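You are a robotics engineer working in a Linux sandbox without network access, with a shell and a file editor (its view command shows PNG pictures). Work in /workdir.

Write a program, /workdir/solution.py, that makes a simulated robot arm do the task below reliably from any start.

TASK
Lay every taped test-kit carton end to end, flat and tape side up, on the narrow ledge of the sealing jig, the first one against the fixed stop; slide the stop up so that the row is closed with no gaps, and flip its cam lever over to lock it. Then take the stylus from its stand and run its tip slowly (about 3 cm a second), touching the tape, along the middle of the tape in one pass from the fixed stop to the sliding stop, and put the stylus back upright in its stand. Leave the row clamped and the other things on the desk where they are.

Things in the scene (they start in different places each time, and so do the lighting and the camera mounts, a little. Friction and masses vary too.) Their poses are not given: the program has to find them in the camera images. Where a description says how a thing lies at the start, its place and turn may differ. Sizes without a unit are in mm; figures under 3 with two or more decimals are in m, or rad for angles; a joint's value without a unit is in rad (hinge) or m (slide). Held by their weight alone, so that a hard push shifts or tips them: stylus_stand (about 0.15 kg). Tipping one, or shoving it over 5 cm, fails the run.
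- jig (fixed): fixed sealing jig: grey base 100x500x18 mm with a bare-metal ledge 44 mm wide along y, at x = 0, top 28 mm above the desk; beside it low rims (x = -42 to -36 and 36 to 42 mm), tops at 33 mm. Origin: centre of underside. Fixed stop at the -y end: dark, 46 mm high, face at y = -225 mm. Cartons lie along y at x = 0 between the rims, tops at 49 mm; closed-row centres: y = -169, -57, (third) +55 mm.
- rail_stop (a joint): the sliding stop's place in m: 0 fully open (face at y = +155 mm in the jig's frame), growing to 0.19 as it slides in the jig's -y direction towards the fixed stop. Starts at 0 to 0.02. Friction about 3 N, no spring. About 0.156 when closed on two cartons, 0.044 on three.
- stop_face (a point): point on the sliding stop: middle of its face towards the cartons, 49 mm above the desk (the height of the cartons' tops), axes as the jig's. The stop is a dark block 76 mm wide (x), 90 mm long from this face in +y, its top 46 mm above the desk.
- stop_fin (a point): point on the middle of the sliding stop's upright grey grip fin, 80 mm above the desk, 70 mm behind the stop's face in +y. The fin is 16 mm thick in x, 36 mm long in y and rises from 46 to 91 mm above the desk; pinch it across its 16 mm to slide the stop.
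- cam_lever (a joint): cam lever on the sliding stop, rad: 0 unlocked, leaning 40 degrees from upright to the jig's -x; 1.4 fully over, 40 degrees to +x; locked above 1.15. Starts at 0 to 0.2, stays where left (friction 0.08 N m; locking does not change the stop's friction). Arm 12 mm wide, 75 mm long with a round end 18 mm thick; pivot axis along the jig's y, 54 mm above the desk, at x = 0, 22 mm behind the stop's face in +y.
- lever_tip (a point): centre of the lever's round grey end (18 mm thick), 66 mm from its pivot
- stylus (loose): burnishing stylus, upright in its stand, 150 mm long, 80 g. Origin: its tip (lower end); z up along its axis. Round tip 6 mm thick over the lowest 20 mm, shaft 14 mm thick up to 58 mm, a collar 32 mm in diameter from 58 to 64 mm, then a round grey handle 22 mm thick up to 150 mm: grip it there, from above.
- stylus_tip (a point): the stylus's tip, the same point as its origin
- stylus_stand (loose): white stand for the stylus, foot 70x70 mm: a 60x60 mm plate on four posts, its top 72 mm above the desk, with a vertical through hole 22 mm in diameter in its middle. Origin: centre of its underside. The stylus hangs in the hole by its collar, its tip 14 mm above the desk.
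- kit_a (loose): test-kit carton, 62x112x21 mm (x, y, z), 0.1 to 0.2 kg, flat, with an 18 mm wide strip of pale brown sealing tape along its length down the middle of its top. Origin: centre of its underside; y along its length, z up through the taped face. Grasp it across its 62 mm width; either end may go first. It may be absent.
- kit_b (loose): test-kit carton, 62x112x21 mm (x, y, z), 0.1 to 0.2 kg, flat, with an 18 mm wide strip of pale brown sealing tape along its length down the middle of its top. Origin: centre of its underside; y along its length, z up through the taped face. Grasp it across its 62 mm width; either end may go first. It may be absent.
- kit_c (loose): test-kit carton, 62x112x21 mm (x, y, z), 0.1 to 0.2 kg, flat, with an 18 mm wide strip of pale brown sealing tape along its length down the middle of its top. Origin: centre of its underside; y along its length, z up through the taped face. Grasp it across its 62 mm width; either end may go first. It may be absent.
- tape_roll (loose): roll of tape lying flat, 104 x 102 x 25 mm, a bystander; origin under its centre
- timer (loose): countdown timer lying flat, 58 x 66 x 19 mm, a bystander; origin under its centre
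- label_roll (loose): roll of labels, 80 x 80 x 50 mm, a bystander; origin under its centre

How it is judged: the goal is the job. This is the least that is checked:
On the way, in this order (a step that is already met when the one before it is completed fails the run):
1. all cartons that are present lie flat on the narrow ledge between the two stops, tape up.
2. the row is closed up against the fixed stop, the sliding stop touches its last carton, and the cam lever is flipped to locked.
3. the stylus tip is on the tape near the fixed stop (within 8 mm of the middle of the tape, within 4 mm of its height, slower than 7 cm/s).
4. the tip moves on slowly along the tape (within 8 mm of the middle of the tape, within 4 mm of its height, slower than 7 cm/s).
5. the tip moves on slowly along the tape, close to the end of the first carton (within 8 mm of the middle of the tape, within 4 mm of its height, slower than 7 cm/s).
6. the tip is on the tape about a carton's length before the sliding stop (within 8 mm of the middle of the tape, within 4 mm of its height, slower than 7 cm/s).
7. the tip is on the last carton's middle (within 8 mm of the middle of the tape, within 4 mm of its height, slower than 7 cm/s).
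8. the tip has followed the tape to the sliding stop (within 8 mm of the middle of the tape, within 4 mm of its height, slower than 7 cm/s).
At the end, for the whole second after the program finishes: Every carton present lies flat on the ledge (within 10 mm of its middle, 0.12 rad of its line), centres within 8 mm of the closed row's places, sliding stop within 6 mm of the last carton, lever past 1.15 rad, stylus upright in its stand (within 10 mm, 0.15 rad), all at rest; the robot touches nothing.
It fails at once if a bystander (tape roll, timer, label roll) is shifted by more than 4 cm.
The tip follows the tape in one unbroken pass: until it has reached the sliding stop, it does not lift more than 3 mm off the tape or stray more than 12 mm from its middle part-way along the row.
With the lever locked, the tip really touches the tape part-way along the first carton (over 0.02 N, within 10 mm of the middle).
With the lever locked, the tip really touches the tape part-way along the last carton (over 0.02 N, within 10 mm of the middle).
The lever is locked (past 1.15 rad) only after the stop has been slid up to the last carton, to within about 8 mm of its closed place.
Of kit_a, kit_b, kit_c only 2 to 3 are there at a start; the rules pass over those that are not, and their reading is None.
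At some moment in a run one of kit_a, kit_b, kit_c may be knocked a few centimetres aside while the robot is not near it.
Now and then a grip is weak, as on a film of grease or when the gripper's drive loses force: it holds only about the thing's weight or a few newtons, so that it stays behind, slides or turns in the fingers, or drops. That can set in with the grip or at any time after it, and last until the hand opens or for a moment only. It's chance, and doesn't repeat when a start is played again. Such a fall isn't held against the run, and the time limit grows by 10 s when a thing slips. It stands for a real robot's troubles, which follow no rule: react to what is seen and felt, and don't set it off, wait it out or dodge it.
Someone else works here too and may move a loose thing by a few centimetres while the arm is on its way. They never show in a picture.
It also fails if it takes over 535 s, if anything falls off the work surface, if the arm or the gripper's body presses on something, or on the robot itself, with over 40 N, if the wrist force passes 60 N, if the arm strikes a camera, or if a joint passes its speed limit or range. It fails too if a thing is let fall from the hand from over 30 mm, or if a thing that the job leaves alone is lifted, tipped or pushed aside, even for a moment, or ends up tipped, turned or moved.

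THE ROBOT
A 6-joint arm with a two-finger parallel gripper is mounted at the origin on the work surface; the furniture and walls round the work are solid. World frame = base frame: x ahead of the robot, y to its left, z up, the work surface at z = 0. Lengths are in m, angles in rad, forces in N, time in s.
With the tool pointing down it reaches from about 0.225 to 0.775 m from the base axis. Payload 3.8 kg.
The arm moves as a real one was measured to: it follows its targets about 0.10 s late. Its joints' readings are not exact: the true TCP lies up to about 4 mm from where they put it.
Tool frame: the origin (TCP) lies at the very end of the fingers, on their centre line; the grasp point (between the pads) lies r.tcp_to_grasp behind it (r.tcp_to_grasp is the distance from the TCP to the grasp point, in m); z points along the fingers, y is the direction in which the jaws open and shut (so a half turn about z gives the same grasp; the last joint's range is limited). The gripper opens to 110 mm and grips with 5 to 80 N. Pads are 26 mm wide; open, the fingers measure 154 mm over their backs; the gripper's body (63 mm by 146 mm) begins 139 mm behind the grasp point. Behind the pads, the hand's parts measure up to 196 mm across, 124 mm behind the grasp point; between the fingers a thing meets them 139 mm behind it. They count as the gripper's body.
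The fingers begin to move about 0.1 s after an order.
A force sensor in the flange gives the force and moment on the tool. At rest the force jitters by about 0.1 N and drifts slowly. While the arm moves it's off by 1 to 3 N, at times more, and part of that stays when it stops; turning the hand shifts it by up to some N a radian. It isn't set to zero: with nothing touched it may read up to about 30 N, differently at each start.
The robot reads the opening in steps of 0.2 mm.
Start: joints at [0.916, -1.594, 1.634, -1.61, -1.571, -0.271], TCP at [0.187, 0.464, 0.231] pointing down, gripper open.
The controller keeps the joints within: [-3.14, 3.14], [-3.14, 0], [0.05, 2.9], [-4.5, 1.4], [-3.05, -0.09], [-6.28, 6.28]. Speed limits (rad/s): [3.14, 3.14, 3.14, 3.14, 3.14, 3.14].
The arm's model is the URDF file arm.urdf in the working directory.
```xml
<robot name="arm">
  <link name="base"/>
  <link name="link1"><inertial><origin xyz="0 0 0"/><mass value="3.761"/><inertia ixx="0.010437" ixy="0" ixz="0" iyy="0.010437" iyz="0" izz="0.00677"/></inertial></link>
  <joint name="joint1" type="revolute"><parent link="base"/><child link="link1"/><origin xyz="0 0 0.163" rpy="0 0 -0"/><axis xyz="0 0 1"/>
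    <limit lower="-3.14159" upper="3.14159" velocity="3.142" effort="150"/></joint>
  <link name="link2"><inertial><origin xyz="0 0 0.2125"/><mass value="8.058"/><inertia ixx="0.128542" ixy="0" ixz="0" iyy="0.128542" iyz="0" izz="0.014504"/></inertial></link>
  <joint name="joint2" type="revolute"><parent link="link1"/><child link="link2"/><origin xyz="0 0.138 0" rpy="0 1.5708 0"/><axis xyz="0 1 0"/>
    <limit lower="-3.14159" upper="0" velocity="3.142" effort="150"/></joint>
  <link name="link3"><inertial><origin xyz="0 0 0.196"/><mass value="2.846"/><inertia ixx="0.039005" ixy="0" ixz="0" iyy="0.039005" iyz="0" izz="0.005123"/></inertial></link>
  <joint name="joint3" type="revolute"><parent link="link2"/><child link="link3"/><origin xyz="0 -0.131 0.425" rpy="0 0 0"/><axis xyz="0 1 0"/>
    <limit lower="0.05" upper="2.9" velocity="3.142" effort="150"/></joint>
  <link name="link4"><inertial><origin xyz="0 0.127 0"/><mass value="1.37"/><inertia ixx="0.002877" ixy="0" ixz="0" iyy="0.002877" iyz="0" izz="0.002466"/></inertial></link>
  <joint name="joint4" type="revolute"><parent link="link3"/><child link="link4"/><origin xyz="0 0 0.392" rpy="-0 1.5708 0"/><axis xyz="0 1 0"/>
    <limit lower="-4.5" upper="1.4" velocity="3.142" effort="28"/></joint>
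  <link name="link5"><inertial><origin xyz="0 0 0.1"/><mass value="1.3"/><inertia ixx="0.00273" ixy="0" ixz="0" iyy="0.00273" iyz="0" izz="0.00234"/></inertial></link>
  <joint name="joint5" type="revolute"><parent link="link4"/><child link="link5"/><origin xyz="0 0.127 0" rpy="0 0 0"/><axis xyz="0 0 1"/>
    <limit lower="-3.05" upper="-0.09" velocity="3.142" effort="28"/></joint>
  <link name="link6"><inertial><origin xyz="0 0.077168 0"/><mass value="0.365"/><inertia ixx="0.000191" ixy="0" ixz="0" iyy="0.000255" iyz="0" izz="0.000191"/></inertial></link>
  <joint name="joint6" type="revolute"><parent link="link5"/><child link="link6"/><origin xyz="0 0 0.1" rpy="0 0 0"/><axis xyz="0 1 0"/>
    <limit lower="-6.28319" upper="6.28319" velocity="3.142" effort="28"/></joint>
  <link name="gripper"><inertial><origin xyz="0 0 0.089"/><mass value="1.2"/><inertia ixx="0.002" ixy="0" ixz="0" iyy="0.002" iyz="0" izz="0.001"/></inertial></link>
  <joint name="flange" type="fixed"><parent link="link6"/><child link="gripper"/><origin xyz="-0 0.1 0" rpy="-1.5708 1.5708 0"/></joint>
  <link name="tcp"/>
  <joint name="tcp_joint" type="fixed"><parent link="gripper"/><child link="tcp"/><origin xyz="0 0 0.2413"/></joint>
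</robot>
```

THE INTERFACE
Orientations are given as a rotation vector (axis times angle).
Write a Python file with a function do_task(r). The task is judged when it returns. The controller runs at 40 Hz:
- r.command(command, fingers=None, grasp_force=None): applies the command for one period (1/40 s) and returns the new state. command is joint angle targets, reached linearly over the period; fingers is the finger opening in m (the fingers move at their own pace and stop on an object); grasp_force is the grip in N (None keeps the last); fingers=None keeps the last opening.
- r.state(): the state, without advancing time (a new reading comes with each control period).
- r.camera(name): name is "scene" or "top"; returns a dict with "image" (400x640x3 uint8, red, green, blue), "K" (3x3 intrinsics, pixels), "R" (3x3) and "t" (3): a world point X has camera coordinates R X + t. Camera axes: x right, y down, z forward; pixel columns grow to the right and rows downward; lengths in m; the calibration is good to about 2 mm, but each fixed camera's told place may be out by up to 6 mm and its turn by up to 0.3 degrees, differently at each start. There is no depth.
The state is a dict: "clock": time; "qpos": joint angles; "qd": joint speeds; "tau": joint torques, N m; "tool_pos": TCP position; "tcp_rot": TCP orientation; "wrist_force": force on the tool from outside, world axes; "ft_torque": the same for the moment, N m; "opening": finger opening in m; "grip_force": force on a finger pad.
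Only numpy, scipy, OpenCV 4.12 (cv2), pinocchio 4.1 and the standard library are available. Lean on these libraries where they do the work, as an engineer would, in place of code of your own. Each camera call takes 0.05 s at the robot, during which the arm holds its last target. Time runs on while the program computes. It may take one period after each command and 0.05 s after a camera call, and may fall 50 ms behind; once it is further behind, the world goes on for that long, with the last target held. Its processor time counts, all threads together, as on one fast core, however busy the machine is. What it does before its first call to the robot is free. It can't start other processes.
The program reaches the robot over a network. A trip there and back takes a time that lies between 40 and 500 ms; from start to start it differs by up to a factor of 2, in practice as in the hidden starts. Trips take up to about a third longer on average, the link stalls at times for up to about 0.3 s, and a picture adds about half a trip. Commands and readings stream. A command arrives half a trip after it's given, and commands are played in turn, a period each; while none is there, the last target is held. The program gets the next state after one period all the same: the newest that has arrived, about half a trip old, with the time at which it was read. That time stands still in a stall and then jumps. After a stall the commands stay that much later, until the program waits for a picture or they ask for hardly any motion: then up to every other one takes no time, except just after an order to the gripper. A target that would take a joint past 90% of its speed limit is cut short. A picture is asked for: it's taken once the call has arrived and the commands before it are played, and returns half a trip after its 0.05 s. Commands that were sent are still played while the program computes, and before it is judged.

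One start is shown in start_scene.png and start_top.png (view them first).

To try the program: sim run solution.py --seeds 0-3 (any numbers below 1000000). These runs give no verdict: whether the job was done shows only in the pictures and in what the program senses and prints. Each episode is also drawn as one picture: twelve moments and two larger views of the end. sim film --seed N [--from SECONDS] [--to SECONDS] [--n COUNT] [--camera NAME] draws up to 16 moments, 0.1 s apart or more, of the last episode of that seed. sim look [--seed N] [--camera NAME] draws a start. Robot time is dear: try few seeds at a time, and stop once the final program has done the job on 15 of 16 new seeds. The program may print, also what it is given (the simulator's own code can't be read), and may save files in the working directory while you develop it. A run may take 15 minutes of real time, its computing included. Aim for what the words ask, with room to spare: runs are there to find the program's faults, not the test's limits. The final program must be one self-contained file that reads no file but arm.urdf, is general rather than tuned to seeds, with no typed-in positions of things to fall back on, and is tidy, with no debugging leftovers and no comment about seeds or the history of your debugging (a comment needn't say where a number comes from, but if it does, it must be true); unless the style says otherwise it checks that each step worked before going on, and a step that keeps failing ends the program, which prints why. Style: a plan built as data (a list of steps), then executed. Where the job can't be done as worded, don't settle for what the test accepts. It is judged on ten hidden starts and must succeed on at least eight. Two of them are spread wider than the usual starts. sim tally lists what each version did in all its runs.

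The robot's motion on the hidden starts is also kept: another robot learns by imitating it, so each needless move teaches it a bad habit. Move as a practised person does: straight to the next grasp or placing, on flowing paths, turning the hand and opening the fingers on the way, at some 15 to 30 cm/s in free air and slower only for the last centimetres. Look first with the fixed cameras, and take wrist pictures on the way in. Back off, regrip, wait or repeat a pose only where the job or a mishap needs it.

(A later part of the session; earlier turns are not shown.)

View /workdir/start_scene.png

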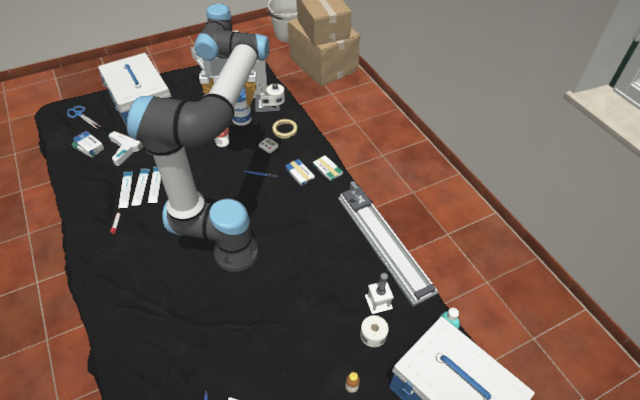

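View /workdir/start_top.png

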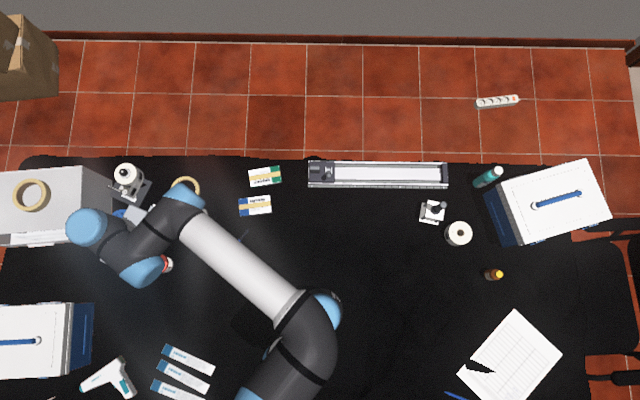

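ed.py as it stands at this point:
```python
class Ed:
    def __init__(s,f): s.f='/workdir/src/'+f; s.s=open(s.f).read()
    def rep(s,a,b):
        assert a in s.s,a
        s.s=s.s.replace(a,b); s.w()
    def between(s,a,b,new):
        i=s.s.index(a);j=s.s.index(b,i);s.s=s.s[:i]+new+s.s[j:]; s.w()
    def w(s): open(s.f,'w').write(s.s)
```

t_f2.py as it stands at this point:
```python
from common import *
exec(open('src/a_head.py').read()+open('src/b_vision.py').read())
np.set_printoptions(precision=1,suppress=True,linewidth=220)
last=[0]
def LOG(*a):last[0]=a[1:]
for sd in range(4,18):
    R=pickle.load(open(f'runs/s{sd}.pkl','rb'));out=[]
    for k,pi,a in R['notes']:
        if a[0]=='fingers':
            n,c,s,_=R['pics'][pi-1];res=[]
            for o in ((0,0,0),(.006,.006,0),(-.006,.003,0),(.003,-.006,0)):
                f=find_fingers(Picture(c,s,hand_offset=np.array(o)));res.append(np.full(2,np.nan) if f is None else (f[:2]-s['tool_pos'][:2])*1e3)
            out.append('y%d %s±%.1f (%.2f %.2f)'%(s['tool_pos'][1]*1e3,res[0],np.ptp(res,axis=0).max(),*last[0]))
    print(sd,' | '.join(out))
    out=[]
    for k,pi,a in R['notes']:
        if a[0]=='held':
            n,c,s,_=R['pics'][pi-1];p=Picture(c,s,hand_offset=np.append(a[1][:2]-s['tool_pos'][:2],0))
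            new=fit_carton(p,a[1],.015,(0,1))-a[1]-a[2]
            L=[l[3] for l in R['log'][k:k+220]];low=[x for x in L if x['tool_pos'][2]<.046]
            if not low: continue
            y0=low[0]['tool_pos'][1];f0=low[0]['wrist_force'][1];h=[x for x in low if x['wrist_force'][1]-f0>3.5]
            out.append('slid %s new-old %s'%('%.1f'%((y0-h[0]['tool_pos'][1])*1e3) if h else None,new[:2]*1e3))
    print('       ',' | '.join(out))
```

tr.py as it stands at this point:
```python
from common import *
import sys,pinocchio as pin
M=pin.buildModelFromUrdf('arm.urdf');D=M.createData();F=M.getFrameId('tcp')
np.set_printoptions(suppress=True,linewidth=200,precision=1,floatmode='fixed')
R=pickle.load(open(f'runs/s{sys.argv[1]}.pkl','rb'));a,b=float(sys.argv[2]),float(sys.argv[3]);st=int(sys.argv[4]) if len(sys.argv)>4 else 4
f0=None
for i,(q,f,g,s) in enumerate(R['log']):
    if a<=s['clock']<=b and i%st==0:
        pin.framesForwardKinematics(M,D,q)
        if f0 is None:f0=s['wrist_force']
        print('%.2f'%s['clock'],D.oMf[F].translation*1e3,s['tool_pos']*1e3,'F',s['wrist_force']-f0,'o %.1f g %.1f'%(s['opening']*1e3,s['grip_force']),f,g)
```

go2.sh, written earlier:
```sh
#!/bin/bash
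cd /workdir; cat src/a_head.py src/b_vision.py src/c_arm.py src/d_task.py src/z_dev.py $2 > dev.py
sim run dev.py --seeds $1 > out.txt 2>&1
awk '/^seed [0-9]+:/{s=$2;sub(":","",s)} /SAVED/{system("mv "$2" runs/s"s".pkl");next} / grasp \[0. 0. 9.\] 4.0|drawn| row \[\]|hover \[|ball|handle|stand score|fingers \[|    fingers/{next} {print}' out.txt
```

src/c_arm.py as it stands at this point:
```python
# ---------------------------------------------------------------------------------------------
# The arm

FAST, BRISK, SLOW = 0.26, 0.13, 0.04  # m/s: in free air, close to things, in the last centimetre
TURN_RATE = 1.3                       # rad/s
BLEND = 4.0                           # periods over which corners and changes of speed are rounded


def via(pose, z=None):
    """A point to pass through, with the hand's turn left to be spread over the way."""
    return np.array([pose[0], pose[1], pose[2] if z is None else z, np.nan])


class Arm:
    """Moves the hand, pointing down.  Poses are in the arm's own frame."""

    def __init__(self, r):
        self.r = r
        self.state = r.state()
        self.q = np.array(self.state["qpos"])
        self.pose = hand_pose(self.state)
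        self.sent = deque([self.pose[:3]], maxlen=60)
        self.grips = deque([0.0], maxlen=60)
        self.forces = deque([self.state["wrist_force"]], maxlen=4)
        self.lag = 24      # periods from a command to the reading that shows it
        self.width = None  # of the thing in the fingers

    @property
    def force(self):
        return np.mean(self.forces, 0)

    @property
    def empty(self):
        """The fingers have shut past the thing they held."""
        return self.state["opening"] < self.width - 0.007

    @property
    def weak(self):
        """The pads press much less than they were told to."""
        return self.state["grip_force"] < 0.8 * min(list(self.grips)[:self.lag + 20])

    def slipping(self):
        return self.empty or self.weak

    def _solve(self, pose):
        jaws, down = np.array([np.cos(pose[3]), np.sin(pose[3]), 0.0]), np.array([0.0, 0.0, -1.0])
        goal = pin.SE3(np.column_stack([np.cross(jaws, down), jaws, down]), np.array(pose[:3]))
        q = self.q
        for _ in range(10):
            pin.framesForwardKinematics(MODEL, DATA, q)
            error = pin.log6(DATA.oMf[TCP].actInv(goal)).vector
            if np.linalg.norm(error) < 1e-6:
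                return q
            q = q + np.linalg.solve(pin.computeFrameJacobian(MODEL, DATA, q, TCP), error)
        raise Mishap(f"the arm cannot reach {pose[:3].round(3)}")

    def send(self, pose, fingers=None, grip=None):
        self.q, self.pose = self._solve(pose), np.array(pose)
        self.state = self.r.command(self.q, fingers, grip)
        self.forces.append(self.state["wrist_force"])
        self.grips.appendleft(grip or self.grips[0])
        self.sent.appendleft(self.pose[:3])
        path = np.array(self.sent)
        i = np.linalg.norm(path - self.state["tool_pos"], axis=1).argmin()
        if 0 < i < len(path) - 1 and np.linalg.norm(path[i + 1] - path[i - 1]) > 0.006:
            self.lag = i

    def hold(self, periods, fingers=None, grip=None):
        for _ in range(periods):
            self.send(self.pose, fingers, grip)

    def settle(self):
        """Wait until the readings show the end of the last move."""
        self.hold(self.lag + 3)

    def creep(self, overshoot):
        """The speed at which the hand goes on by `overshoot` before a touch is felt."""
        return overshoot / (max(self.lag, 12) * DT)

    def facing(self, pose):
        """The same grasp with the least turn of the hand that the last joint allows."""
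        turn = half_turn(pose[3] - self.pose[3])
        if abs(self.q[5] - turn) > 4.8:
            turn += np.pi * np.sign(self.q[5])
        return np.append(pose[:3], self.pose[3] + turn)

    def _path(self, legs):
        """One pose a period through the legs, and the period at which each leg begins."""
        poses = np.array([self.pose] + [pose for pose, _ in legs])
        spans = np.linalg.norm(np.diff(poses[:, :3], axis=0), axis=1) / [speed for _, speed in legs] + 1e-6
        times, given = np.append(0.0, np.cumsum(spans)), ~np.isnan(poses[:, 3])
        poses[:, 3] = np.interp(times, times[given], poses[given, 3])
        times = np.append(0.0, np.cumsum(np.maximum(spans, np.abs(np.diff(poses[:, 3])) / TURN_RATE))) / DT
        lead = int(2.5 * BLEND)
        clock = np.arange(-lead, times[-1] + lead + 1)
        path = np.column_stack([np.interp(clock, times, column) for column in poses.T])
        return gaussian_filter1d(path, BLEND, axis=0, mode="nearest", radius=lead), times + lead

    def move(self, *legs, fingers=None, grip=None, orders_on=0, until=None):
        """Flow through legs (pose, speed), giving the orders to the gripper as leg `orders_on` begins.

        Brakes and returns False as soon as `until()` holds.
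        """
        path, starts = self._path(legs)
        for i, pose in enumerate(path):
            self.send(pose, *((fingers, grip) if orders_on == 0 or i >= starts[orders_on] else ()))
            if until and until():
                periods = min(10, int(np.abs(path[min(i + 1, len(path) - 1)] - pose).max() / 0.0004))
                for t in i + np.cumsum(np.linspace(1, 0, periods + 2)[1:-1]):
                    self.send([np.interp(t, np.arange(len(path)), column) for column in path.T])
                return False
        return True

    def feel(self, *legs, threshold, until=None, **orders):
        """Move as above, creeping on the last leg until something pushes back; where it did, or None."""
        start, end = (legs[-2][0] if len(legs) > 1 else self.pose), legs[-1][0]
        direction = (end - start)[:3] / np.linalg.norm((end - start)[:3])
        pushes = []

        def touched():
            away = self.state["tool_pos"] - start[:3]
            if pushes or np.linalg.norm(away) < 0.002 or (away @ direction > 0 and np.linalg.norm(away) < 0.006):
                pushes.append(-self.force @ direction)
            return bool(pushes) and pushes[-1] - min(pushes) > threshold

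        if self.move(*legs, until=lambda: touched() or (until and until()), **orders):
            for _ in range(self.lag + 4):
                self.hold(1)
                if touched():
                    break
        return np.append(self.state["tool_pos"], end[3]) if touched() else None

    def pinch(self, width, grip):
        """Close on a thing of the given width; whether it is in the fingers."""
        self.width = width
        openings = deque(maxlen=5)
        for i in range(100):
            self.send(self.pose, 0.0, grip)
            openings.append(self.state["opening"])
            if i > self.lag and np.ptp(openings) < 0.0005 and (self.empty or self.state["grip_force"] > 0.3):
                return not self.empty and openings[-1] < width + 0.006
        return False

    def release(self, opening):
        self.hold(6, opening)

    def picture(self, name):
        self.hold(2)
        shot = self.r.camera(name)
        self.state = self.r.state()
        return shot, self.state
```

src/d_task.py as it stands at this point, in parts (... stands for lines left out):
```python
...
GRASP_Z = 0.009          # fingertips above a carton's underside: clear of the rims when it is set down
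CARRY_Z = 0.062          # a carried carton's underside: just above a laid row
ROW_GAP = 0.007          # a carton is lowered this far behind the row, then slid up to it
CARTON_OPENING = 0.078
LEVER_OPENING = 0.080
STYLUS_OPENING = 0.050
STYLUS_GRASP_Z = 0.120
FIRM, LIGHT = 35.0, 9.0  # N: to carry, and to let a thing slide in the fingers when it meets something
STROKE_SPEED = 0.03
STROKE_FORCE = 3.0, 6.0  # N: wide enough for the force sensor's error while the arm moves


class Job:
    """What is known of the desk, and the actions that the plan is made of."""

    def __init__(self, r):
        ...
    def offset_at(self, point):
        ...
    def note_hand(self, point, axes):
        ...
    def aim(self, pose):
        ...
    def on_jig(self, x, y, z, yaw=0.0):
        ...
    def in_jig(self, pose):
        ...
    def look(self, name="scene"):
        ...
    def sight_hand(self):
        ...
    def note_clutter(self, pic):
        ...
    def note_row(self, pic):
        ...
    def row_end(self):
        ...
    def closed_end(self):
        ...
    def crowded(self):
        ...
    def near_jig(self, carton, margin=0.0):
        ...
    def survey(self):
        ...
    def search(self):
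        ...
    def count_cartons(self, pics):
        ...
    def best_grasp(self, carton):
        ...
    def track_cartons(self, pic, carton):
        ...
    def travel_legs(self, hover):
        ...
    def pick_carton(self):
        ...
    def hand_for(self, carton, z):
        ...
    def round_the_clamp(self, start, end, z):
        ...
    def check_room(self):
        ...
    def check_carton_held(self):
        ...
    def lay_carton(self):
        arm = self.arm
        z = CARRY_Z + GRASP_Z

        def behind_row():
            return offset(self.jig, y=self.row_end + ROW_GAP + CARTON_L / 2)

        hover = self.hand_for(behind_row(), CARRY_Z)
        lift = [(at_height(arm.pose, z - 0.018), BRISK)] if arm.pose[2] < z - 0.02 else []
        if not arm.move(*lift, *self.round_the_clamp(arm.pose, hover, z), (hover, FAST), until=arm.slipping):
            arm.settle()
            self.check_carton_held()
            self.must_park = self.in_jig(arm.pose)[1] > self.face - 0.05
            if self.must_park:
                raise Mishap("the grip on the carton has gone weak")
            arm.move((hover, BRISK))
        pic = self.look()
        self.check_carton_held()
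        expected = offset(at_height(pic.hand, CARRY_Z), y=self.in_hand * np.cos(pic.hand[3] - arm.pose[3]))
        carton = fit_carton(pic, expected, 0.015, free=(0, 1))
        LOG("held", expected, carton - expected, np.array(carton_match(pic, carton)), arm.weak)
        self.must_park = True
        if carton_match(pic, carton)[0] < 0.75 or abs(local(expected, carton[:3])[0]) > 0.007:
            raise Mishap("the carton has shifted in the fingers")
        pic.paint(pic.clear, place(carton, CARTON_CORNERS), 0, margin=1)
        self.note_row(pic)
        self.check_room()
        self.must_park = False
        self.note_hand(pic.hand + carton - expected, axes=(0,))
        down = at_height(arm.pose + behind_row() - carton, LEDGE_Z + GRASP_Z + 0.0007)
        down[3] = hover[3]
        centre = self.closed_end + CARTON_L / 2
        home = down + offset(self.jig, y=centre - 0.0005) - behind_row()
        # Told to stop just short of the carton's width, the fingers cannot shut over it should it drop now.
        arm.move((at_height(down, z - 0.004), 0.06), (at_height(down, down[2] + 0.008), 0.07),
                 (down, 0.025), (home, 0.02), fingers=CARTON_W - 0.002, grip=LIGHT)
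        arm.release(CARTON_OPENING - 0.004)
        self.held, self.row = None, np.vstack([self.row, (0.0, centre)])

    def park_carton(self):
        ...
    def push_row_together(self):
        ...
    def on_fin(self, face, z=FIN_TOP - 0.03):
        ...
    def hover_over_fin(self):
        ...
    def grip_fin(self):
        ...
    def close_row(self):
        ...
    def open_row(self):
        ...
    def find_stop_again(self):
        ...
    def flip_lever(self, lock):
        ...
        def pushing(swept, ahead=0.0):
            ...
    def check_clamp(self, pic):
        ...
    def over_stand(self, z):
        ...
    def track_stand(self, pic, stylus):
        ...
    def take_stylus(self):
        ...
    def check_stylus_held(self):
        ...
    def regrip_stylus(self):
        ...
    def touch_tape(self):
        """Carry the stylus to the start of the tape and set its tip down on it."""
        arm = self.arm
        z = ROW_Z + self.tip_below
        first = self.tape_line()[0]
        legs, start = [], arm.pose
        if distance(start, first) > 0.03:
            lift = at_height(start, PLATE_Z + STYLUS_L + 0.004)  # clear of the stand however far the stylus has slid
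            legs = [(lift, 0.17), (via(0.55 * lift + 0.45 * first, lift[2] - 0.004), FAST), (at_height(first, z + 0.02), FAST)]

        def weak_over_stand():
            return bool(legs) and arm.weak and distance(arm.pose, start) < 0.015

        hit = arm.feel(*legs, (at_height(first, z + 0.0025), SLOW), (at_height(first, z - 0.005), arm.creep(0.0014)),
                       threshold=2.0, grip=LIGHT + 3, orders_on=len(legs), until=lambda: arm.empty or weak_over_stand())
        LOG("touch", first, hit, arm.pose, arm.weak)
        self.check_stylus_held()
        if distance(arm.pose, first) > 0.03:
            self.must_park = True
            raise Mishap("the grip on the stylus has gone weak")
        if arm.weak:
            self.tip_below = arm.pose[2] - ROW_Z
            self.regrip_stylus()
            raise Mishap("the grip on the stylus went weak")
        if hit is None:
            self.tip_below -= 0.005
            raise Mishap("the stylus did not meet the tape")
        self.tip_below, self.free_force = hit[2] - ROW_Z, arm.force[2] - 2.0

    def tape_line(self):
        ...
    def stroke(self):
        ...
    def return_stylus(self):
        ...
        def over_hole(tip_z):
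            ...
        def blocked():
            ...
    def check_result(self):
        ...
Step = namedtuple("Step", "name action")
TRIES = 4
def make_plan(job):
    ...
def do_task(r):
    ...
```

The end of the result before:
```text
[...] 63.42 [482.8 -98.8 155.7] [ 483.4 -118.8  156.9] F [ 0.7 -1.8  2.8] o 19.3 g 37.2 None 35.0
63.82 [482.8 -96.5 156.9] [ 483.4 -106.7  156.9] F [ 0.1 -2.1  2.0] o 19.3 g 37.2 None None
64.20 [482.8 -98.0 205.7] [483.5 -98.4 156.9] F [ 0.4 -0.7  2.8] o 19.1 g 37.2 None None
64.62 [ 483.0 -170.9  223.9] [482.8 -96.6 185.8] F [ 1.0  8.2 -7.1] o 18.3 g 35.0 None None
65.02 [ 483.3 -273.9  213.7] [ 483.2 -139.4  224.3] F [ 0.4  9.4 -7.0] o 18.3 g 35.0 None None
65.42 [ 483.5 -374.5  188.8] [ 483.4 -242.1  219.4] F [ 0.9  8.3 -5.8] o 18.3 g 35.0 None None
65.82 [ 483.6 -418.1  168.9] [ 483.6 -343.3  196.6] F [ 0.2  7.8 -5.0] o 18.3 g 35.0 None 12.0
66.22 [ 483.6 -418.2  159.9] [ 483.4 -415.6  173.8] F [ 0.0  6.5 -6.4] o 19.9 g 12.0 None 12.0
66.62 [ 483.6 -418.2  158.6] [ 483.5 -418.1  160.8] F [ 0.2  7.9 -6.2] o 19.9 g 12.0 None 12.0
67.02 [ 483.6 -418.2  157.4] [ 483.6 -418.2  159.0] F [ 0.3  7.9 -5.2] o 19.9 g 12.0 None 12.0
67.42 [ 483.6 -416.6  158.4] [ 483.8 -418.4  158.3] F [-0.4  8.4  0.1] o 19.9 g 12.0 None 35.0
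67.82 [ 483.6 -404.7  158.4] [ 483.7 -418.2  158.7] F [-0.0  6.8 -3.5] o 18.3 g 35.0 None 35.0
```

```bash
cd /workdir; python3 - <<'E'
from ed import Ed
e=Ed('c_arm.py')
e.rep('''BLEND = 4.0 ''','''GRIP_EASING = 1.8                     # N a period: eased at once, the pads spring off the thing
BLEND = 4.0 ''')
e.rep('''        self.grips = deque([0.0], maxlen=60)
        self.forces = deque([self.state["wrist_force"]], maxlen=4)
''','''        self.grip = 5.0
        self.grips = deque([self.grip], maxlen=60)
        self.forces = deque([self.state["wrist_force"]], maxlen=40)
''')
e.rep('''        return np.mean(self.forces, 0)
''','''        return np.mean(list(self.forces)[-4:], 0)

    @property
    def usual_force(self):
        """The force over the last second, leaving out a touch at its end."""
        return np.median(self.forces, 0)
''')
e.rep('''        self.state = self.r.command(self.q, fingers, grip)
        self.forces.append(self.state["wrist_force"])
        self.grips.appendleft(grip or self.grips[0])
''','''        self.grip = grip or self.grip
        self.grips.appendleft(max(self.grip, self.grips[0] - GRIP_EASING))
        self.state = self.r.command(self.q, fingers, self.grips[0] if self.grips[0] != self.grips[1] else None)
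        self.forces.append(self.state["wrist_force"])
''')
e=Ed('d_task.py')
e.rep("hit[2] - ROW_Z, arm.force[2] - 2.0","hit[2] - ROW_Z, arm.usual_force[2]")
e.rep("STROKE_FORCE = 3.0, 6.0","STROKE_FORCE = 3.0, 5.0")
E
grep -n "grip=\|pinch(\|hold(" src/d_task.py src/c_arm.py
```

```text
src/d_task.py:239:        if not arm.pinch(CARTON_W, FIRM):
src/d_task.py:315:                 (down, 0.025), (home, 0.02), fingers=CARTON_W - 0.002, grip=LIGHT)
src/d_task.py:347:        if arm.pinch(CARTON_W, LIGHT):
src/d_task.py:371:        if not arm.pinch(FIN_W, LIGHT + 4):
src/d_task.py:430:        arm.hold(1, LEVER_OPENING, 5.0)
src/d_task.py:477:        if not arm.pinch(HANDLE_W, FIRM):
src/d_task.py:490:        self.arm.hold(4, HANDLE_W + 0.005, FIRM)
src/d_task.py:491:        self.arm.pinch(HANDLE_W, FIRM)
src/d_task.py:508:                       threshold=2.0, grip=LIGHT + 3, orders_on=len(legs), until=lambda: arm.empty or weak_over_stand())
src/d_task.py:542:            arm.send(at_height(pose, z if i > 5 else (z + arm.pose[2]) / 2), grip=FIRM)
src/d_task.py:583:        if not arm.move(*legs, (seated, 0.025), fingers=HANDLE_W - 0.003, grip=LIGHT, until=blocked):
src/d_task.py:586:            arm.move((at_height(arm.pose, over_hole(PLATE_Z + 0.015)[2]), BRISK), fingers=0.0, grip=FIRM)
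src/c_arm.py:64:    def send(self, pose, fingers=None, grip=None):
src/c_arm.py:76:    def hold(self, periods, fingers=None, grip=None):
src/c_arm.py:82:        self.hold(self.lag + 3)
src/c_arm.py:107:    def move(self, *legs, fingers=None, grip=None, orders_on=0, until=None):
src/c_arm.py:136:                self.hold(1)
src/c_arm.py:141:    def pinch(self, width, grip):
src/c_arm.py:153:        self.hold(6, opening)
src/c_arm.py:156:        self.hold(2)
```

```bash
cd /workdir; python3 - <<'E'
from ed import Ed
e=Ed('d_task.py')
e.rep('''        # Told to stop just short''','''        arm.hold(1, grip=LIGHT)
        # Told to stop just short''')
e.rep("fingers=CARTON_W - 0.002, grip=LIGHT)","fingers=CARTON_W - 0.002, orders_on=2)")
E
./go2.sh 31-36; python3 t_f2.py 2>/dev/null | head -0; python3 tr.py 31 9.5 12 3
```

```text
seed 31: ran (82.14 s, 0.66 s of it while the program computed)
  peaks (forces smoothed over 0.04 s; joint_speed as a share of its limit): {'wrist_N': 23.1, 'joint_speed': 0.38}; upsets: ['kit_a was moved 18 mm at 2.9 s', 'kit_c knocked at 39.2 s']
  printed:
       0.5 survey [ 481.1 -201.     0.    -1.6] 142.0 [ 325.5 -341.1    0.  1374.9] [ 336.2  373.7    0.  2105.2] [ 442.7  365.4    0.  2408.3] [ 393.2  177.3    0.  1526.5]
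       9.2 held [ 480.8 -362.9   62.    -1.6] [-0.8 -4.6  0.   0. ] [999.7 629.8] False
      15.4 row [   0. -167.]
      21.5 held [ 481.  -249.    62.    -1.7] [ 0.5 -4.2  0.   0. ] [999.8 650.7] False
      21.5 row [  -0. -167.]
      27.3 row [   0.  -167.     0.1  -55. ]
    30.6 s, lay carton 3: the grip on the carton has gone weak
      36.2 row [   0.  -167.     0.1  -55. ]
      41.7 held [ 481.1 -137.    62.    -1.6] [-0.4  0.7  0.   0. ] [998.6 661.1] False
      41.7 row [   0.1 -168.     4.8  -56. ]
      45.9 row [   0.1 -167.     4.9  -55.     0.6   57. ]
      50.1 stop [482.9 -21.1  61.   -1.6] [483.3 -21.6  61.   -1.6] [482.9 -26.7  61.   -1.6] False
      53.7 lever [556.7 -69.3  96.5  -1.6] [559.5 -69.3 101.8  -1.6] [567.8 -69.4 102.3  -1.6]
      56.0 row [  -1.2 -168.     3.7  -56.    -0.6   56. ]
      56.0 clamp 110.0 111.0 True
      56.7 row [   0.1 -168.     nan  -56.     nan   56. ]
      56.7 stand [ 325.5 -341.1    0.  1374.9] [ 326.  -340.8    0.  1384.9]
      62.3 touch [  483.3  -418.1   155.  -1572.4] [  483.3  -418.1   154.7 -1572.4] [  483.3  -418.1   153.2 -1572.4] False
      73.4 stroked -0.3 False [1.3 1.8 2.8 3.5 3.9]
      75.3 stand [ 326.  -340.8    0.  1384.9] [ 326.  -340.9    0.  1378.5]
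      75.3 lean 0.0
      79.4 stand [ 326.  -340.9    0.  1378.5] [ 326.  -340.9    0.  1384.5]
      80.0 row [  -1.2 -168.     3.7  -56.    -0.6   56. ]
      80.0 clamp 110.0 111.0 True
    The row is clamped and burnished, and the stylus is back in its stand.
seed 32: ran (71.21 s, 0.68 s of it while the program computed)
  peaks (forces smoothed over 0.04 s; joint_speed as a share of its limit): {'wrist_N': 20.0, 'joint_speed': 0.31}; upsets: ['kit_b knocked at 25.4 s']
  printed:
       0.5 survey [ 464.5 -176.5    0.   -26.4] 138.0 [ 332.  -275.5    0.   103.5] [ 438.7  205.5    0.  1350.1] [402.9 359.3   0.  221.6]
       9.4 held [ 460.1 -338.4   62.   -26.4] [-0.6  2.5  0.   0. ] [1000.   580.4] False
      15.5 row [   0.1 -166. ]
      21.3 held [ 463.1 -223.4   62.   -26.4] [-0.5 -1.   0.   0. ] [999.  666.3] False
      21.3 row [   0.1 -166. ]
      26.0 row [  -4.4 -166.    -0.1  -54. ]
      32.3 stop [ 471.5 -100.9   61.   -26.4] [ 471.5 -101.4   60.9  -26.4] [ 471.4 -106.6   61.   -26.4] False
      35.7 lever [ 544.  -150.8   96.5  -26.4] [ 545.8 -150.7  101.8  -26.4] [ 552.7 -151.   102.3  -26.4]
      37.8 row [   nan -169.    -0.9  -55. ]
      37.8 clamp -2.0 -1.0 True
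      38.5 row [  -4.3 -167.    -0.   -55. ]
      38.5 stand [ 332.  -275.5    0.   103.5] [ 332.1 -275.6    0.    97.8]
      44.3 touch [  459.8  -387.2   155.  -1597.2] [  459.8  -387.2   154.7 -1597.2] [  459.8  -387.2   152.9 -1597.2] False
      51.7 stroked -0.9 False [-0.9 -0.5  1.2  2.2  2.7]
    51.7 s, stroke the tape: the tip did not keep touching the tape
      55.5 touch [  459.8  -387.2   154.7 -1597.2] [  459.8  -387.2   153.8 -1597.2] [  459.8  -387.2   152.6 -1597.2] False
      62.9 stroked -0.3 False [1.6 1.8 2.5 3.2 3.6]
      64.3 stand [ 332.1 -275.6    0.    97.8] [ 331.9 -275.6    0.   100.7]
      64.3 lean 0.0
      68.4 stand [ 331.9 -275.6    0.   100.7] [ 332.1 -275.6    0.    99.1]
      69.1 row [   nan -169.    -0.9  -55. ]
      69.1 clamp -2.0 -1.0 True
    The row is clamped and burnished, and the stylus is back in its stand.
seed 33: ran (77.43 s, 0.63 s of it while the program computed)
  peaks (forces smoothed over 0.04 s; joint_speed as a share of its limit): {'wrist_N': 24.04, 'joint_speed': 0.45}; upsets: ['kit_a was moved 18 mm at 3.7 s', 'kit_a knocked at 63.6 s']
  printed:
       0.7 survey [ 477.  -175.8    0.   -43.6] 139.0 [ 353.  -427.6    0.    12.8] [ 423.2  147.4    0.  2117.1] [ 338.5  388.5    0.  1241.1] [ 432.9  281.6    0.  1863.4]
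      10.0 held [ 469.9 -337.6   62.  3098. ] [-3.7 -1.6  0.   0. ] [1000.  589.] False
      15.9 row [   0.1 -169. ]
      21.7 held [ 474.8 -225.7   62.  3097.9] [ 0.3 -0.5  0.   0. ] [998.3 653.9] False
      21.7 row [   0.2 -169. ]
      27.7 row [   0.2 -169.     0.3  -57. ]
      33.6 held [ 479.7 -113.8   62.  3098. ] [ 0.7 -2.1  0.   0. ] [999.7 701.9] False
      33.6 row [   0.2 -170.     0.3  -58. ]
      37.9 row [   0.2 -168.     0.4  -56.     0.6   56. ]
      42.8 stop [ 480.4    8.8   61.  3098. ] [ 481.     8.7   61.1 3098. ] [ 480.2    3.6   61.  3098. ] False
      46.7 lever [ 552.5  -42.2   96.5 3098. ] [ 554.9  -42.2  101.7 3098. ] [ 561.7  -42.6  102.3 3098. ]
      49.3 row [  -0.6 -170.    -0.3  -58.     0.1   54. ]
      49.3 clamp 110.0 111.0 True
      50.1 row [  nan -171.   nan  -59.   nan   53.]
      50.1 stand [ 353.  -427.6    0.    12.8] [ 352.9 -427.7    0.    12.6]
      56.6 touch [ 466.  -385.4  155.  4668.8] [ 466.1 -385.5  154.4 4668.8] [ 466.  -385.4  152.9 4668.8] False
      67.6 stroked -0.2 False [1.6 2.1 2.9 3.4 3.8]
      69.9 stand [ 352.9 -427.7    0.    12.6] [ 352.9 -427.6    0.    16.5]
      69.9 lean -10.0
      74.2 stand [ 352.9 -427.6    0.    16.5] [ 353.  -427.6    0.    11.8]
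      75.0 row [  -0.5 -170.    -0.3  -58.     0.1   54. ]
      75.0 clamp 110.0 111.0 True
    The row is clamped and burnished, and the stylus is back in its stand.
seed 34: ran (72.13 s, 0.68 s of it while the program computed)
  peaks (forces smoothed over 0.04 s; joint_speed as a share of its limit): {'wrist_N': 20.0, 'joint_speed': 0.42}
  printed:
       0.5 survey [ 464.9 -153.2    0.    26.5] 145.0 [ 342.8 -340.6    0.   252.7] [ 395.7  294.2    0.  1323.8] [ 410.7  178.     0.  1877.8] [ 380.9  404.6    0.  1492.6]
       9.1 held [  469.1  -315.     62.  -3115.2] [ 0.8 -1.7  0.   0. ] [999.9 626.1] False
      14.8 row [  -0.2 -167. ]
      20.3 held [  466.1  -201.1    62.  -3115.1] [ 0.5 -2.9  0.   0. ] [999.8 662.9] False
      20.3 row [  -0.1 -167. ]
      26.0 row [  -0.2 -167.    -0.2  -55. ]
      31.5 held [  463.1   -89.2    62.  -3115.1] [-0.8 -2.7  0.   0. ] [998.5 679.3] False
      31.5 row [  -0.2 -167.    -0.2  -55. ]
      35.9 row [  -0.1 -167.    -0.1  -55.     0.5   57. ]
      40.1 stop [ 462.    27.1   61.  3168.1] [ 462.    27.4   61.  3168.1] [ 462.2   21.5   61.  3168.1] False
      43.6 lever [ 536.9  -19.    96.5 3168.1] [ 539.   -18.8  101.7 3168.1] [ 547.2  -18.7  102.3 3168.1]
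      46.0 row [  -1.1 -166.    -0.9  -54.    -0.    58. ]
      46.0 clamp 112.0 111.0 True
      46.7 row [  -0. -168.   nan  -56.   nan   60.]
      46.7 stand [ 342.8 -340.6    0.   252.7] [ 343.  -340.7    0.   253.6]
      52.2 touch [ 472.6 -367.9  155.  1597.3] [ 472.7 -367.9  154.5 1597.3] [ 472.6 -367.9  152.7 1597.3] False
      63.3 stroked -0.3 False [1.6 2.  2.8 3.4 3.7]
      65.3 stand [ 343.  -340.7    0.   253.6] [ 342.8 -340.7    0.   255.8]
      65.3 lean 30.0
      69.5 stand [ 342.8 -340.7    0.   255.8] [ 343.  -340.7    0.   254.1]
      70.0 row [  -1.1 -166.    -0.9  -54.    -0.    58. ]
      70.0 clamp 112.0 111.0 True
    The row is clamped and burnished, and the stylus is back in its stand.
seed 35: ran (60.25 s, 0.72 s of it while the program computed)
  peaks (forces smoothed over 0.04 s; joint_speed as a share of its limit): {'wrist_N': 21.13, 'joint_speed': 0.28}; upsets: ['kit_a was moved 22 mm at 2.6 s']
  printed:
       0.5 survey [ 476.5 -208.9    0.     6.6] 141.0 [ 338.  -366.     0.  1363.7] [432.6 395.6   0.  852.6] [ 389.7  231.9    0.  1199.9]
       9.3 held [ 477.5 -370.8   62.     6.6] [-2.2 -1.8  0.   0. ] [999.7 577. ] False
      15.6 row [   0. -168.]
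      21.8 held [ 476.8 -257.9   62.     6.6] [ 0.  -0.7  0.   0. ] [999.2 593.5] False
      21.8 row [  -0.2 -168. ]
      26.4 row [   0.  -168.     0.2  -56. ]
      32.3 stop [ 475.8 -128.1   61.     6.6] [ 476.3 -127.6   61.     6.6] [ 475.9 -132.5   61.     6.6] False
      35.9 lever [ 550.1 -175.6   96.5    6.6] [ 552.7 -175.6  101.8    6.6] [ 559.4 -175.6  102.3    6.6]
      38.0 row [  -1.5 -169.    -1.1  -57. ]
      38.0 clamp -0.0 -1.0 True
      38.6 row [   0.1 -169.     nan  -57. ]
      38.6 stand [ 338.  -366.     0.  1363.7] [ 337.7 -365.8    0.  1366.5]
      44.3 touch [  478.6  -414.5   155.  -1564.2] [  478.6  -414.5   154.7 -1564.2] [  478.6  -414.5   153.3 -1564.2] False
      51.8 stroked -0.3 False [1.3 1.6 2.5 3.1 3.4]
      53.4 stand [ 337.7 -365.8    0.  1366.5] [ 337.6 -366.1    0.  1366.5]
      53.4 lean -10.0
      57.5 stand [ 337.6 -366.1    0.  1366.5] [ 337.9 -365.9    0.  1365.9]
      58.1 row [  -1.6 -169.    -1.1  -57. ]
      58.1 clamp -0.0 -1.0 True
    The row is clamped and burnished, and the stylus is back in its stand.
seed 36: ran (79.22 s, 0.67 s of it while the program computed)
  peaks (forces smoothed over 0.04 s; joint_speed as a share of its limit): {'wrist_N': 21.45, 'joint_speed': 0.53}; upsets: ['kit_b knocked at 69.5 s']
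  printed:
       0.6 survey [ 475.7 -176.6    0.   -21.5] 148.0 [ 302.4 -321.1    0.   219.5] [ 367.1  311.     0.  3023.3] [ 447.3  177.     0.  2049.5] [ 454.2  375.2    0.  2946.5]
      10.3 held [ 472.2 -338.5   62.  3120.1] [-4.7 -1.7  0.   0. ] [999.7 545.8] False
      16.4 row [   0.5 -163. ]
      22.5 held [ 474.7 -220.5   62.  3120.1] [ 1.3 -7.   0.   0. ] [999.7 726.6] False
      22.5 row [   0.5 -163. ]
      28.8 row [   0.8 -168.     0.   -56. ]
      34.8 held [ 476.9 -113.5   62.  3120.1] [ 0.8 -5.6  0.   0. ] [999.5 730.2] False
      34.8 row [   0.8 -167.     0.   -55. ]
      39.4 row [   0.8 -167.     0.1  -55.     0.3   57. ]
      44.4 stop [ 472.3   -0.6   61.  3120.1] [ 472.3   -0.3   60.9 3120.1] [ 472.3   -5.4   61.  3120.1] False
      48.4 lever [ 545.3  -50.4   96.5 3120.1] [ 547.6  -50.4  101.8 3120.1] [ 554.3  -50.6  102.3 3120.1]
      50.8 row [   0.3 -169.    -0.4  -57.    -0.4   55. ]
      50.8 clamp 112.0 111.0 True
      51.7 row [   0.8 -169.     nan  -57.     nan   55. ]
      51.7 stand [ 302.4 -321.1    0.   219.5] [ 303.  -320.9    0.   219.3]
      58.4 touch [ 467.9 -400.   155.  4690.9] [ 467.9 -400.   154.6 4690.9] [ 467.9 -400.   153.2 4690.9] False
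      69.6 stroked -0.3 False [1.1 1.6 2.6 3.3 3.5]
      71.5 stand [ 303.  -320.9    0.   219.3] [ 302.6 -321.     0.   229.3]
      71.5 lean 0.0
      75.9 stand [ 302.6 -321.     0.   229.3] [ 303.  -321.     0.   222.3]
      76.8 row [   0.4 -169.    -0.4  -57.    -0.3   55. ]
      76.8 clamp 112.0 111.0 True
    The row is clamped and burnished, and the stylus is back in its stand.
6 run
9.96 [ 482.5 -366.2   71.0] [ 482.4 -366.1   70.8] F [0.0 0.0 0.0] o 60.1 g 35.0 None 31.400000000000002
10.03 [ 482.5 -366.2   71.0] [ 482.4 -366.1   70.9] F [ 0.4 -0.0 -0.2] o 60.1 g 35.0 None 26.0
10.09 [ 482.6 -365.9   70.7] [ 482.4 -366.1   70.9] F [0.3 0.0 0.2] o 60.1 g 35.0 None 20.599999999999998
10.17 [ 482.7 -365.2   69.8] [ 482.4 -366.1   70.9] F [ 0.3 -0.2 -0.1] o 60.1 g 35.0 None 15.199999999999996
10.26 [ 483.0 -364.0   67.8] [ 482.5 -366.1   70.9] F [ 0.1 -0.0  0.1] o 60.1 g 33.2 None 9.799999999999994
10.32 [ 483.2 -362.7   64.4] [ 482.4 -366.1   70.9] F [0.2 0.0 0.1] o 60.3 g 27.8 None None
10.40 [ 483.4 -362.0   59.9] [ 482.5 -366.1   70.8] F [ 0.4 -0.1 -0.0] o 60.3 g 22.4 None None
10.47 [ 483.4 -361.7   55.0] [ 482.5 -366.0   70.7] F [ 0.4 -0.4  0.5] o 60.5 g 17.0 None None
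10.56 [ 483.4 -361.6   50.4] [ 482.6 -365.5   70.1] F [ 0.1 -0.7  0.0] o 60.7 g 11.6 None None
10.62 [ 483.4 -361.6   46.6] [ 482.8 -364.7   68.9] F [ 0.2 -0.2  0.9] o 61.1 g 9.0 0.06 None
10.71 [ 483.4 -361.6   43.8] [ 483.1 -363.4   66.0] F [ 0.7 -0.5  1.5] o 61.1 g 9.0 0.06 None
10.77 [ 483.4 -361.7   41.6] [ 483.2 -362.6   63.2] F [ 0.6 -0.0  1.4] o 61.1 g 9.0 0.06 None
10.86 [ 483.4 -361.9   39.9] [ 483.3 -361.9   58.2] F [ 0.4 -1.0  0.9] o 61.1 g 9.0 0.06 None
10.93 [ 483.4 -362.4   38.7] [ 483.4 -361.7   53.8] F [ 0.2 -0.9  0.7] o 61.1 g 9.0 0.06 None
10.99 [ 483.4 -363.4   38.0] [ 483.4 -361.6   50.4] F [-0.5 -1.3  0.9] o 61.1 g 9.0 0.06 None
11.08 [ 483.4 -364.7   37.8] [ 483.4 -361.6   45.9] F [ 0.4 -0.5  0.8] o 61.1 g 9.0 0.06 None
11.16 [ 483.4 -366.1   37.7] [ 483.3 -361.5   43.2] F [-0.5 -0.5  0.8] o 61.1 g 9.0 0.06 None
11.22 [ 483.4 -367.4   37.7] [ 483.3 -361.6   41.3] F [ 0.2 -1.0  0.9] o 61.1 g 9.0 0.06 None
11.31 [ 483.4 -368.4   37.7] [ 483.3 -361.9   39.5] F [ 0.6 -0.6  0.9] o 61.1 g 9.0 0.06 None
11.38 [ 483.4 -368.9   37.7] [ 483.3 -362.6   38.4] F [ 0.7 -1.0  1.1] o 61.1 g 9.0 0.06 None
11.45 [ 483.4 -369.1   37.7] [ 483.3 -363.5   37.9] F [ 0.6 -0.6  1.1] o 61.1 g 9.0 0.06 None
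11.52 [ 483.4 -369.1   37.7] [ 483.3 -364.6   37.7] F [ 0.5 -0.7  0.5] o 61.1 g 9.0 0.06 None
11.61 [ 483.4 -369.1   37.7] [ 483.3 -366.3   37.6] F [ 0.4 -0.5  1.1] o 61.1 g 9.0 0.074 None
11.68 [ 483.4 -369.1   37.7] [ 483.2 -367.0   37.4] F [-1.0  4.7  1.8] o 61.1 g 9.0 0.074 None
11.75 [ 483.4 -369.1   37.7] [ 483.2 -367.3   37.2] F [-1.9  8.2  3.8] o 61.1 g 9.0 0.078 None
11.83 [ 483.4 -369.1   37.8] [ 483.2 -367.4   37.2] F [-2.3 10.5  5.0] o 61.1 g 9.0 0.078 None
11.91 [ 483.4 -369.1   38.7] [ 483.2 -367.5   37.1] F [-2.6 10.9  5.3] o 61.1 g 9.0 0.078 None
11.98 [ 483.4 -369.1   41.3] [ 483.2 -367.5   37.1] F [-2.5 11.0  5.3] o 61.1 g 9.0 0.078 None
```

```bash
cd /workdir; python3 tr.py 32 42.6 53 8; echo; python3 tr.py 32 54 57.5 8
```

```text
42.68 [ 459.8 -387.2  162.0] [ 427.1 -356.3  197.7] F [0.0 0.0 0.0] o 19.3 g 35.0 None None
42.88 [ 459.8 -387.2  157.5] [ 452.2 -380.1  178.2] F [ 1.1 -0.8  0.3] o 19.5 g 26.0 None None
43.08 [ 459.8 -387.2  156.6] [ 459.4 -386.9  166.9] F [-0.1 -0.9  1.3] o 19.9 g 11.9 None None
43.28 [ 459.8 -387.2  156.0] [ 459.7 -387.2  159.7] F [-1.1 -0.5  1.1] o 19.9 g 12.0 None None
43.48 [ 459.8 -387.2  155.3] [ 459.8 -387.2  157.0] F [-0.8 -0.4  1.9] o 19.9 g 12.0 None None
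43.67 [ 459.8 -387.2  154.7] [ 459.8 -387.2  156.3] F [-0.8 -0.4  1.7] o 19.9 g 12.0 None None
43.88 [ 459.8 -387.2  154.1] [ 459.8 -387.2  155.6] F [-0.6 -0.3  1.3] o 19.9 g 12.0 None None
44.08 [ 459.8 -387.2  153.5] [ 459.8 -387.2  155.1] F [-0.3  0.0  1.5] o 19.9 g 12.0 None None
44.28 [ 459.8 -387.2  153.5] [ 459.9 -387.3  154.6] F [-0.4  0.4  4.6] o 19.9 g 12.0 None 35.0
44.47 [ 459.8 -387.1  154.2] [ 460.0 -387.4  154.3] F [0.1 0.3 7.1] o 19.9 g 12.0 None None
44.67 [ 459.9 -382.7  154.2] [ 459.8 -387.3  153.3] F [-0.2 -0.4  2.8] o 20.5 g 7.1 None None
44.88 [ 460.1 -376.7  154.2] [ 459.8 -387.2  153.9] F [ 0.2 -0.6  1.1] o 20.5 g 7.1 None None
45.08 [ 460.2 -370.7  154.2] [ 459.8 -386.1  154.1] F [ 0.6 -0.5  0.9] o 20.5 g 7.1 None None
45.28 [ 460.4 -364.7  154.1] [ 459.9 -380.4  154.1] F [ 0.8 -0.9  0.8] o 18.3 g 35.0 None None
45.48 [ 460.6 -358.7  154.1] [ 460.1 -374.7  154.1] F [-0.2 -1.0  0.7] o 18.3 g 35.0 None None
45.68 [ 460.7 -352.7  154.0] [ 460.3 -368.4  154.1] F [ 0.5 -0.5  1.7] o 18.3 g 35.0 None None
45.88 [ 460.9 -346.7  154.0] [ 460.4 -362.5  154.0] F [ 0.4 -0.7  1.5] o 18.3 g 35.0 None None
46.08 [ 461.0 -340.7  153.9] [ 460.6 -356.5  154.0] F [-0.7 -1.1  1.4] o 18.3 g 35.0 None None
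46.28 [ 461.3 -334.8  153.9] [ 460.8 -350.5  154.0] F [-1.4 -1.5  1.3] o 18.3 g 35.0 None None
46.48 [ 461.7 -328.8  153.8] [ 460.9 -344.5  153.9] F [-0.1 -1.4  1.4] o 18.3 g 35.0 None None
46.67 [ 462.2 -322.8  153.8] [ 461.1 -339.0  153.9] F [-0.5 -1.2  1.5] o 18.3 g 35.0 None None
46.88 [ 462.6 -316.8  153.7] [ 461.5 -332.8  153.9] F [-0.2 -0.7  2.6] o 18.3 g 35.0 None None
47.06 [ 463.0 -310.8  153.7] [ 461.8 -327.4  153.8] F [-0.1 -1.3  1.8] o 18.3 g 35.0 None None
47.27 [ 463.4 -304.8  153.7] [ 462.3 -320.9  153.8] F [ 0.0 -1.3  2.5] o 18.3 g 35.0 None None
47.48 [ 463.8 -298.8  153.6] [ 462.7 -314.9  153.8] F [ 0.1 -0.6  2.1] o 18.3 g 35.0 None None
47.68 [ 464.2 -292.9  153.6] [ 463.1 -308.7  153.8] F [ 0.1 -1.5  2.2] o 18.3 g 35.0 None None
47.88 [ 464.6 -286.9  153.6] [ 463.6 -302.8  153.8] F [-0.4 -1.2  2.5] o 18.3 g 35.0 None None
48.08 [ 465.0 -280.9  153.5] [ 464.0 -296.8  153.7] F [-0.5 -2.1  3.1] o 18.3 g 35.0 None None
48.27 [ 465.4 -274.9  153.5] [ 464.3 -291.3  153.7] F [-0.6 -2.2  2.4] o 18.3 g 35.0 None None
48.48 [ 465.8 -268.9  153.5] [ 464.8 -284.8  153.7] F [ 0.3 -2.1  3.4] o 18.3 g 35.0 None None
48.68 [ 466.3 -262.9  153.5] [ 465.2 -278.9  153.7] F [-0.2 -2.3  2.9] o 18.3 g 35.0 None None
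48.87 [ 466.7 -256.9  153.4] [ 465.6 -273.4  153.7] F [-0.5 -1.1  3.7] o 18.3 g 35.0 None None
49.07 [ 467.1 -251.0  153.4] [ 466.0 -267.4  153.7] F [-0.8 -1.7  3.6] o 18.3 g 35.0 None None
49.27 [ 467.5 -245.0  153.4] [ 466.4 -261.5  153.6] F [-0.6 -2.0  3.5] o 18.3 g 35.0 None None
49.48 [ 467.9 -239.0  153.4] [ 466.9 -255.0  153.6] F [-1.1 -1.6  3.5] o 18.3 g 35.0 None None
49.68 [ 468.3 -233.0  153.4] [ 467.3 -249.0  153.6] F [ 0.3 -1.8  3.8] o 18.3 g 35.0 None None
49.88 [ 468.7 -227.0  153.3] [ 467.7 -243.3  153.6] F [-1.2 -2.5  3.5] o 18.3 g 35.0 None None
50.08 [ 468.9 -221.0  153.3] [ 468.1 -237.3  153.6] F [-0.3 -3.0  2.9] o 18.3 g 35.0 None None
50.27 [ 469.0 -215.0  153.3] [ 468.5 -231.3  153.6] F [ 0.0 -2.0  3.7] o 18.3 g 35.0 None None
50.48 [ 469.2 -209.0  153.3] [ 468.9 -225.1  153.6] F [-0.1 -3.0  3.9] o 18.3 g 35.0 None None
50.66 [ 469.3 -203.0  153.3] [ 469.0 -219.9  153.6] F [ 0.1 -2.5  3.7] o 18.3 g 35.0 None None
50.87 [ 469.5 -197.0  153.3] [ 469.2 -213.6  153.6] F [-0.1 -2.5  3.0] o 18.3 g 35.0 None None
51.08 [ 469.6 -191.0  153.3] [ 469.3 -207.4  153.6] F [-0.3 -2.7  3.4] o 18.3 g 35.0 None None
51.27 [ 469.8 -185.0  153.2] [ 469.5 -201.4  153.5] F [-0.3 -2.9  3.5] o 18.3 g 35.0 None None
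51.48 [ 469.9 -179.1  153.2] [ 469.7 -195.2  153.5] F [-0.6 -3.2  3.3] o 18.3 g 35.0 None None
51.67 [ 470.0 -177.0  153.2] [ 469.8 -189.4  153.5] F [-0.2 -2.5  4.1] o 18.3 g 35.0 None None
51.88 [ 470.0 -177.0  155.3] [ 470.0 -183.4  153.5] F [-0.3 -2.6  4.0] o 18.3 g 35.0 None None
52.08 [ 470.0 -177.0  175.2] [ 470.1 -178.1  153.5] F [-0.4 -2.0  4.7] o 18.3 g 35.0 None None
52.28 [ 469.9 -178.8  207.2] [ 469.9 -177.0  154.3] F [-0.9 -1.1  0.6] o 18.3 g 35.0 None None
52.48 [ 468.7 -204.2  223.5] [ 469.8 -176.8  167.5] F [-0.5  0.1  0.1] o 18.3 g 35.0 None None
52.67 [ 466.3 -253.7  221.5] [ 470.0 -177.8  198.1] F [-0.6 -1.2 -0.9] o 18.3 g 35.0 None None
52.88 [ 463.9 -303.3  208.7] [ 469.4 -195.6  221.3] F [-0.1  2.1  2.3] o 18.3 g 35.0 None None

54.08 [ 459.8 -387.2  156.1] [ 459.7 -387.2  159.7] F [0.0 0.0 0.0] o 19.9 g 12.0 None None
54.28 [ 459.8 -387.2  155.6] [ 459.8 -387.2  156.8] F [ 0.4 -0.3  0.5] o 19.9 g 12.0 None None
54.48 [ 459.8 -387.2  155.1] [ 459.8 -387.2  156.1] F [ 0.4 -0.1  0.5] o 19.9 g 12.0 None None
54.67 [ 459.8 -387.2  154.6] [ 459.8 -387.2  155.7] F [ 0.3 -0.4  0.4] o 19.9 g 12.0 None None
54.88 [ 459.8 -387.2  154.1] [ 459.8 -387.2  155.1] F [ 0.3 -0.5 -0.5] o 19.9 g 12.0 None None
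55.08 [ 459.8 -387.2  153.6] [ 459.8 -387.2  154.6] F [ 0.2 -0.7  0.3] o 19.9 g 12.0 None None
55.27 [ 459.8 -387.2  153.0] [ 459.8 -387.2  154.1] F [ 0.6 -0.2  0.0] o 19.9 g 12.0 None None
55.48 [ 459.8 -387.2  152.9] [ 459.8 -387.3  153.7] F [ 0.6 -0.8  2.2] o 19.9 g 12.0 None 35.0
55.68 [ 459.8 -387.1  153.3] [ 459.9 -387.3  153.4] F [ 0.3 -0.5  4.4] o 19.9 g 12.0 None None
55.88 [ 459.9 -382.7  153.3] [ 460.0 -387.4  153.3] F [0.7 0.1 5.5] o 18.3 g 35.0 None None
56.08 [ 460.1 -376.7  153.3] [ 459.9 -387.3  153.5] F [ 0.3 -0.9  2.9] o 18.3 g 35.0 None None
56.27 [ 460.2 -370.7  153.3] [ 459.9 -384.7  153.6] F [ 0.9 -2.6  3.0] o 18.3 g 35.0 None None
56.48 [ 460.4 -364.7  153.3] [ 460.1 -378.6  153.6] F [ 0.5 -3.0  2.1] o 18.3 g 35.0 None None
56.67 [ 460.6 -358.7  153.2] [ 460.2 -372.9  153.6] F [-0.2 -2.6  2.3] o 18.3 g 35.0 None None
56.88 [ 460.7 -352.7  153.2] [ 460.4 -366.9  153.6] F [ 1.3 -2.5  3.0] o 18.3 g 35.0 None None
57.08 [ 460.9 -346.7  153.2] [ 460.6 -360.9  153.6] F [ 0.7 -2.0  1.5] o 18.3 g 35.0 None None
57.27 [ 461.0 -340.7  153.2] [ 460.7 -354.9  153.5] F [ 0.6 -2.8  2.6] o 18.3 g 35.0 None None
57.48 [ 461.3 -334.8  153.2] [ 460.9 -348.9  153.5] F [ 0.1 -2.1  2.2] o 18.3 g 35.0 None None
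```

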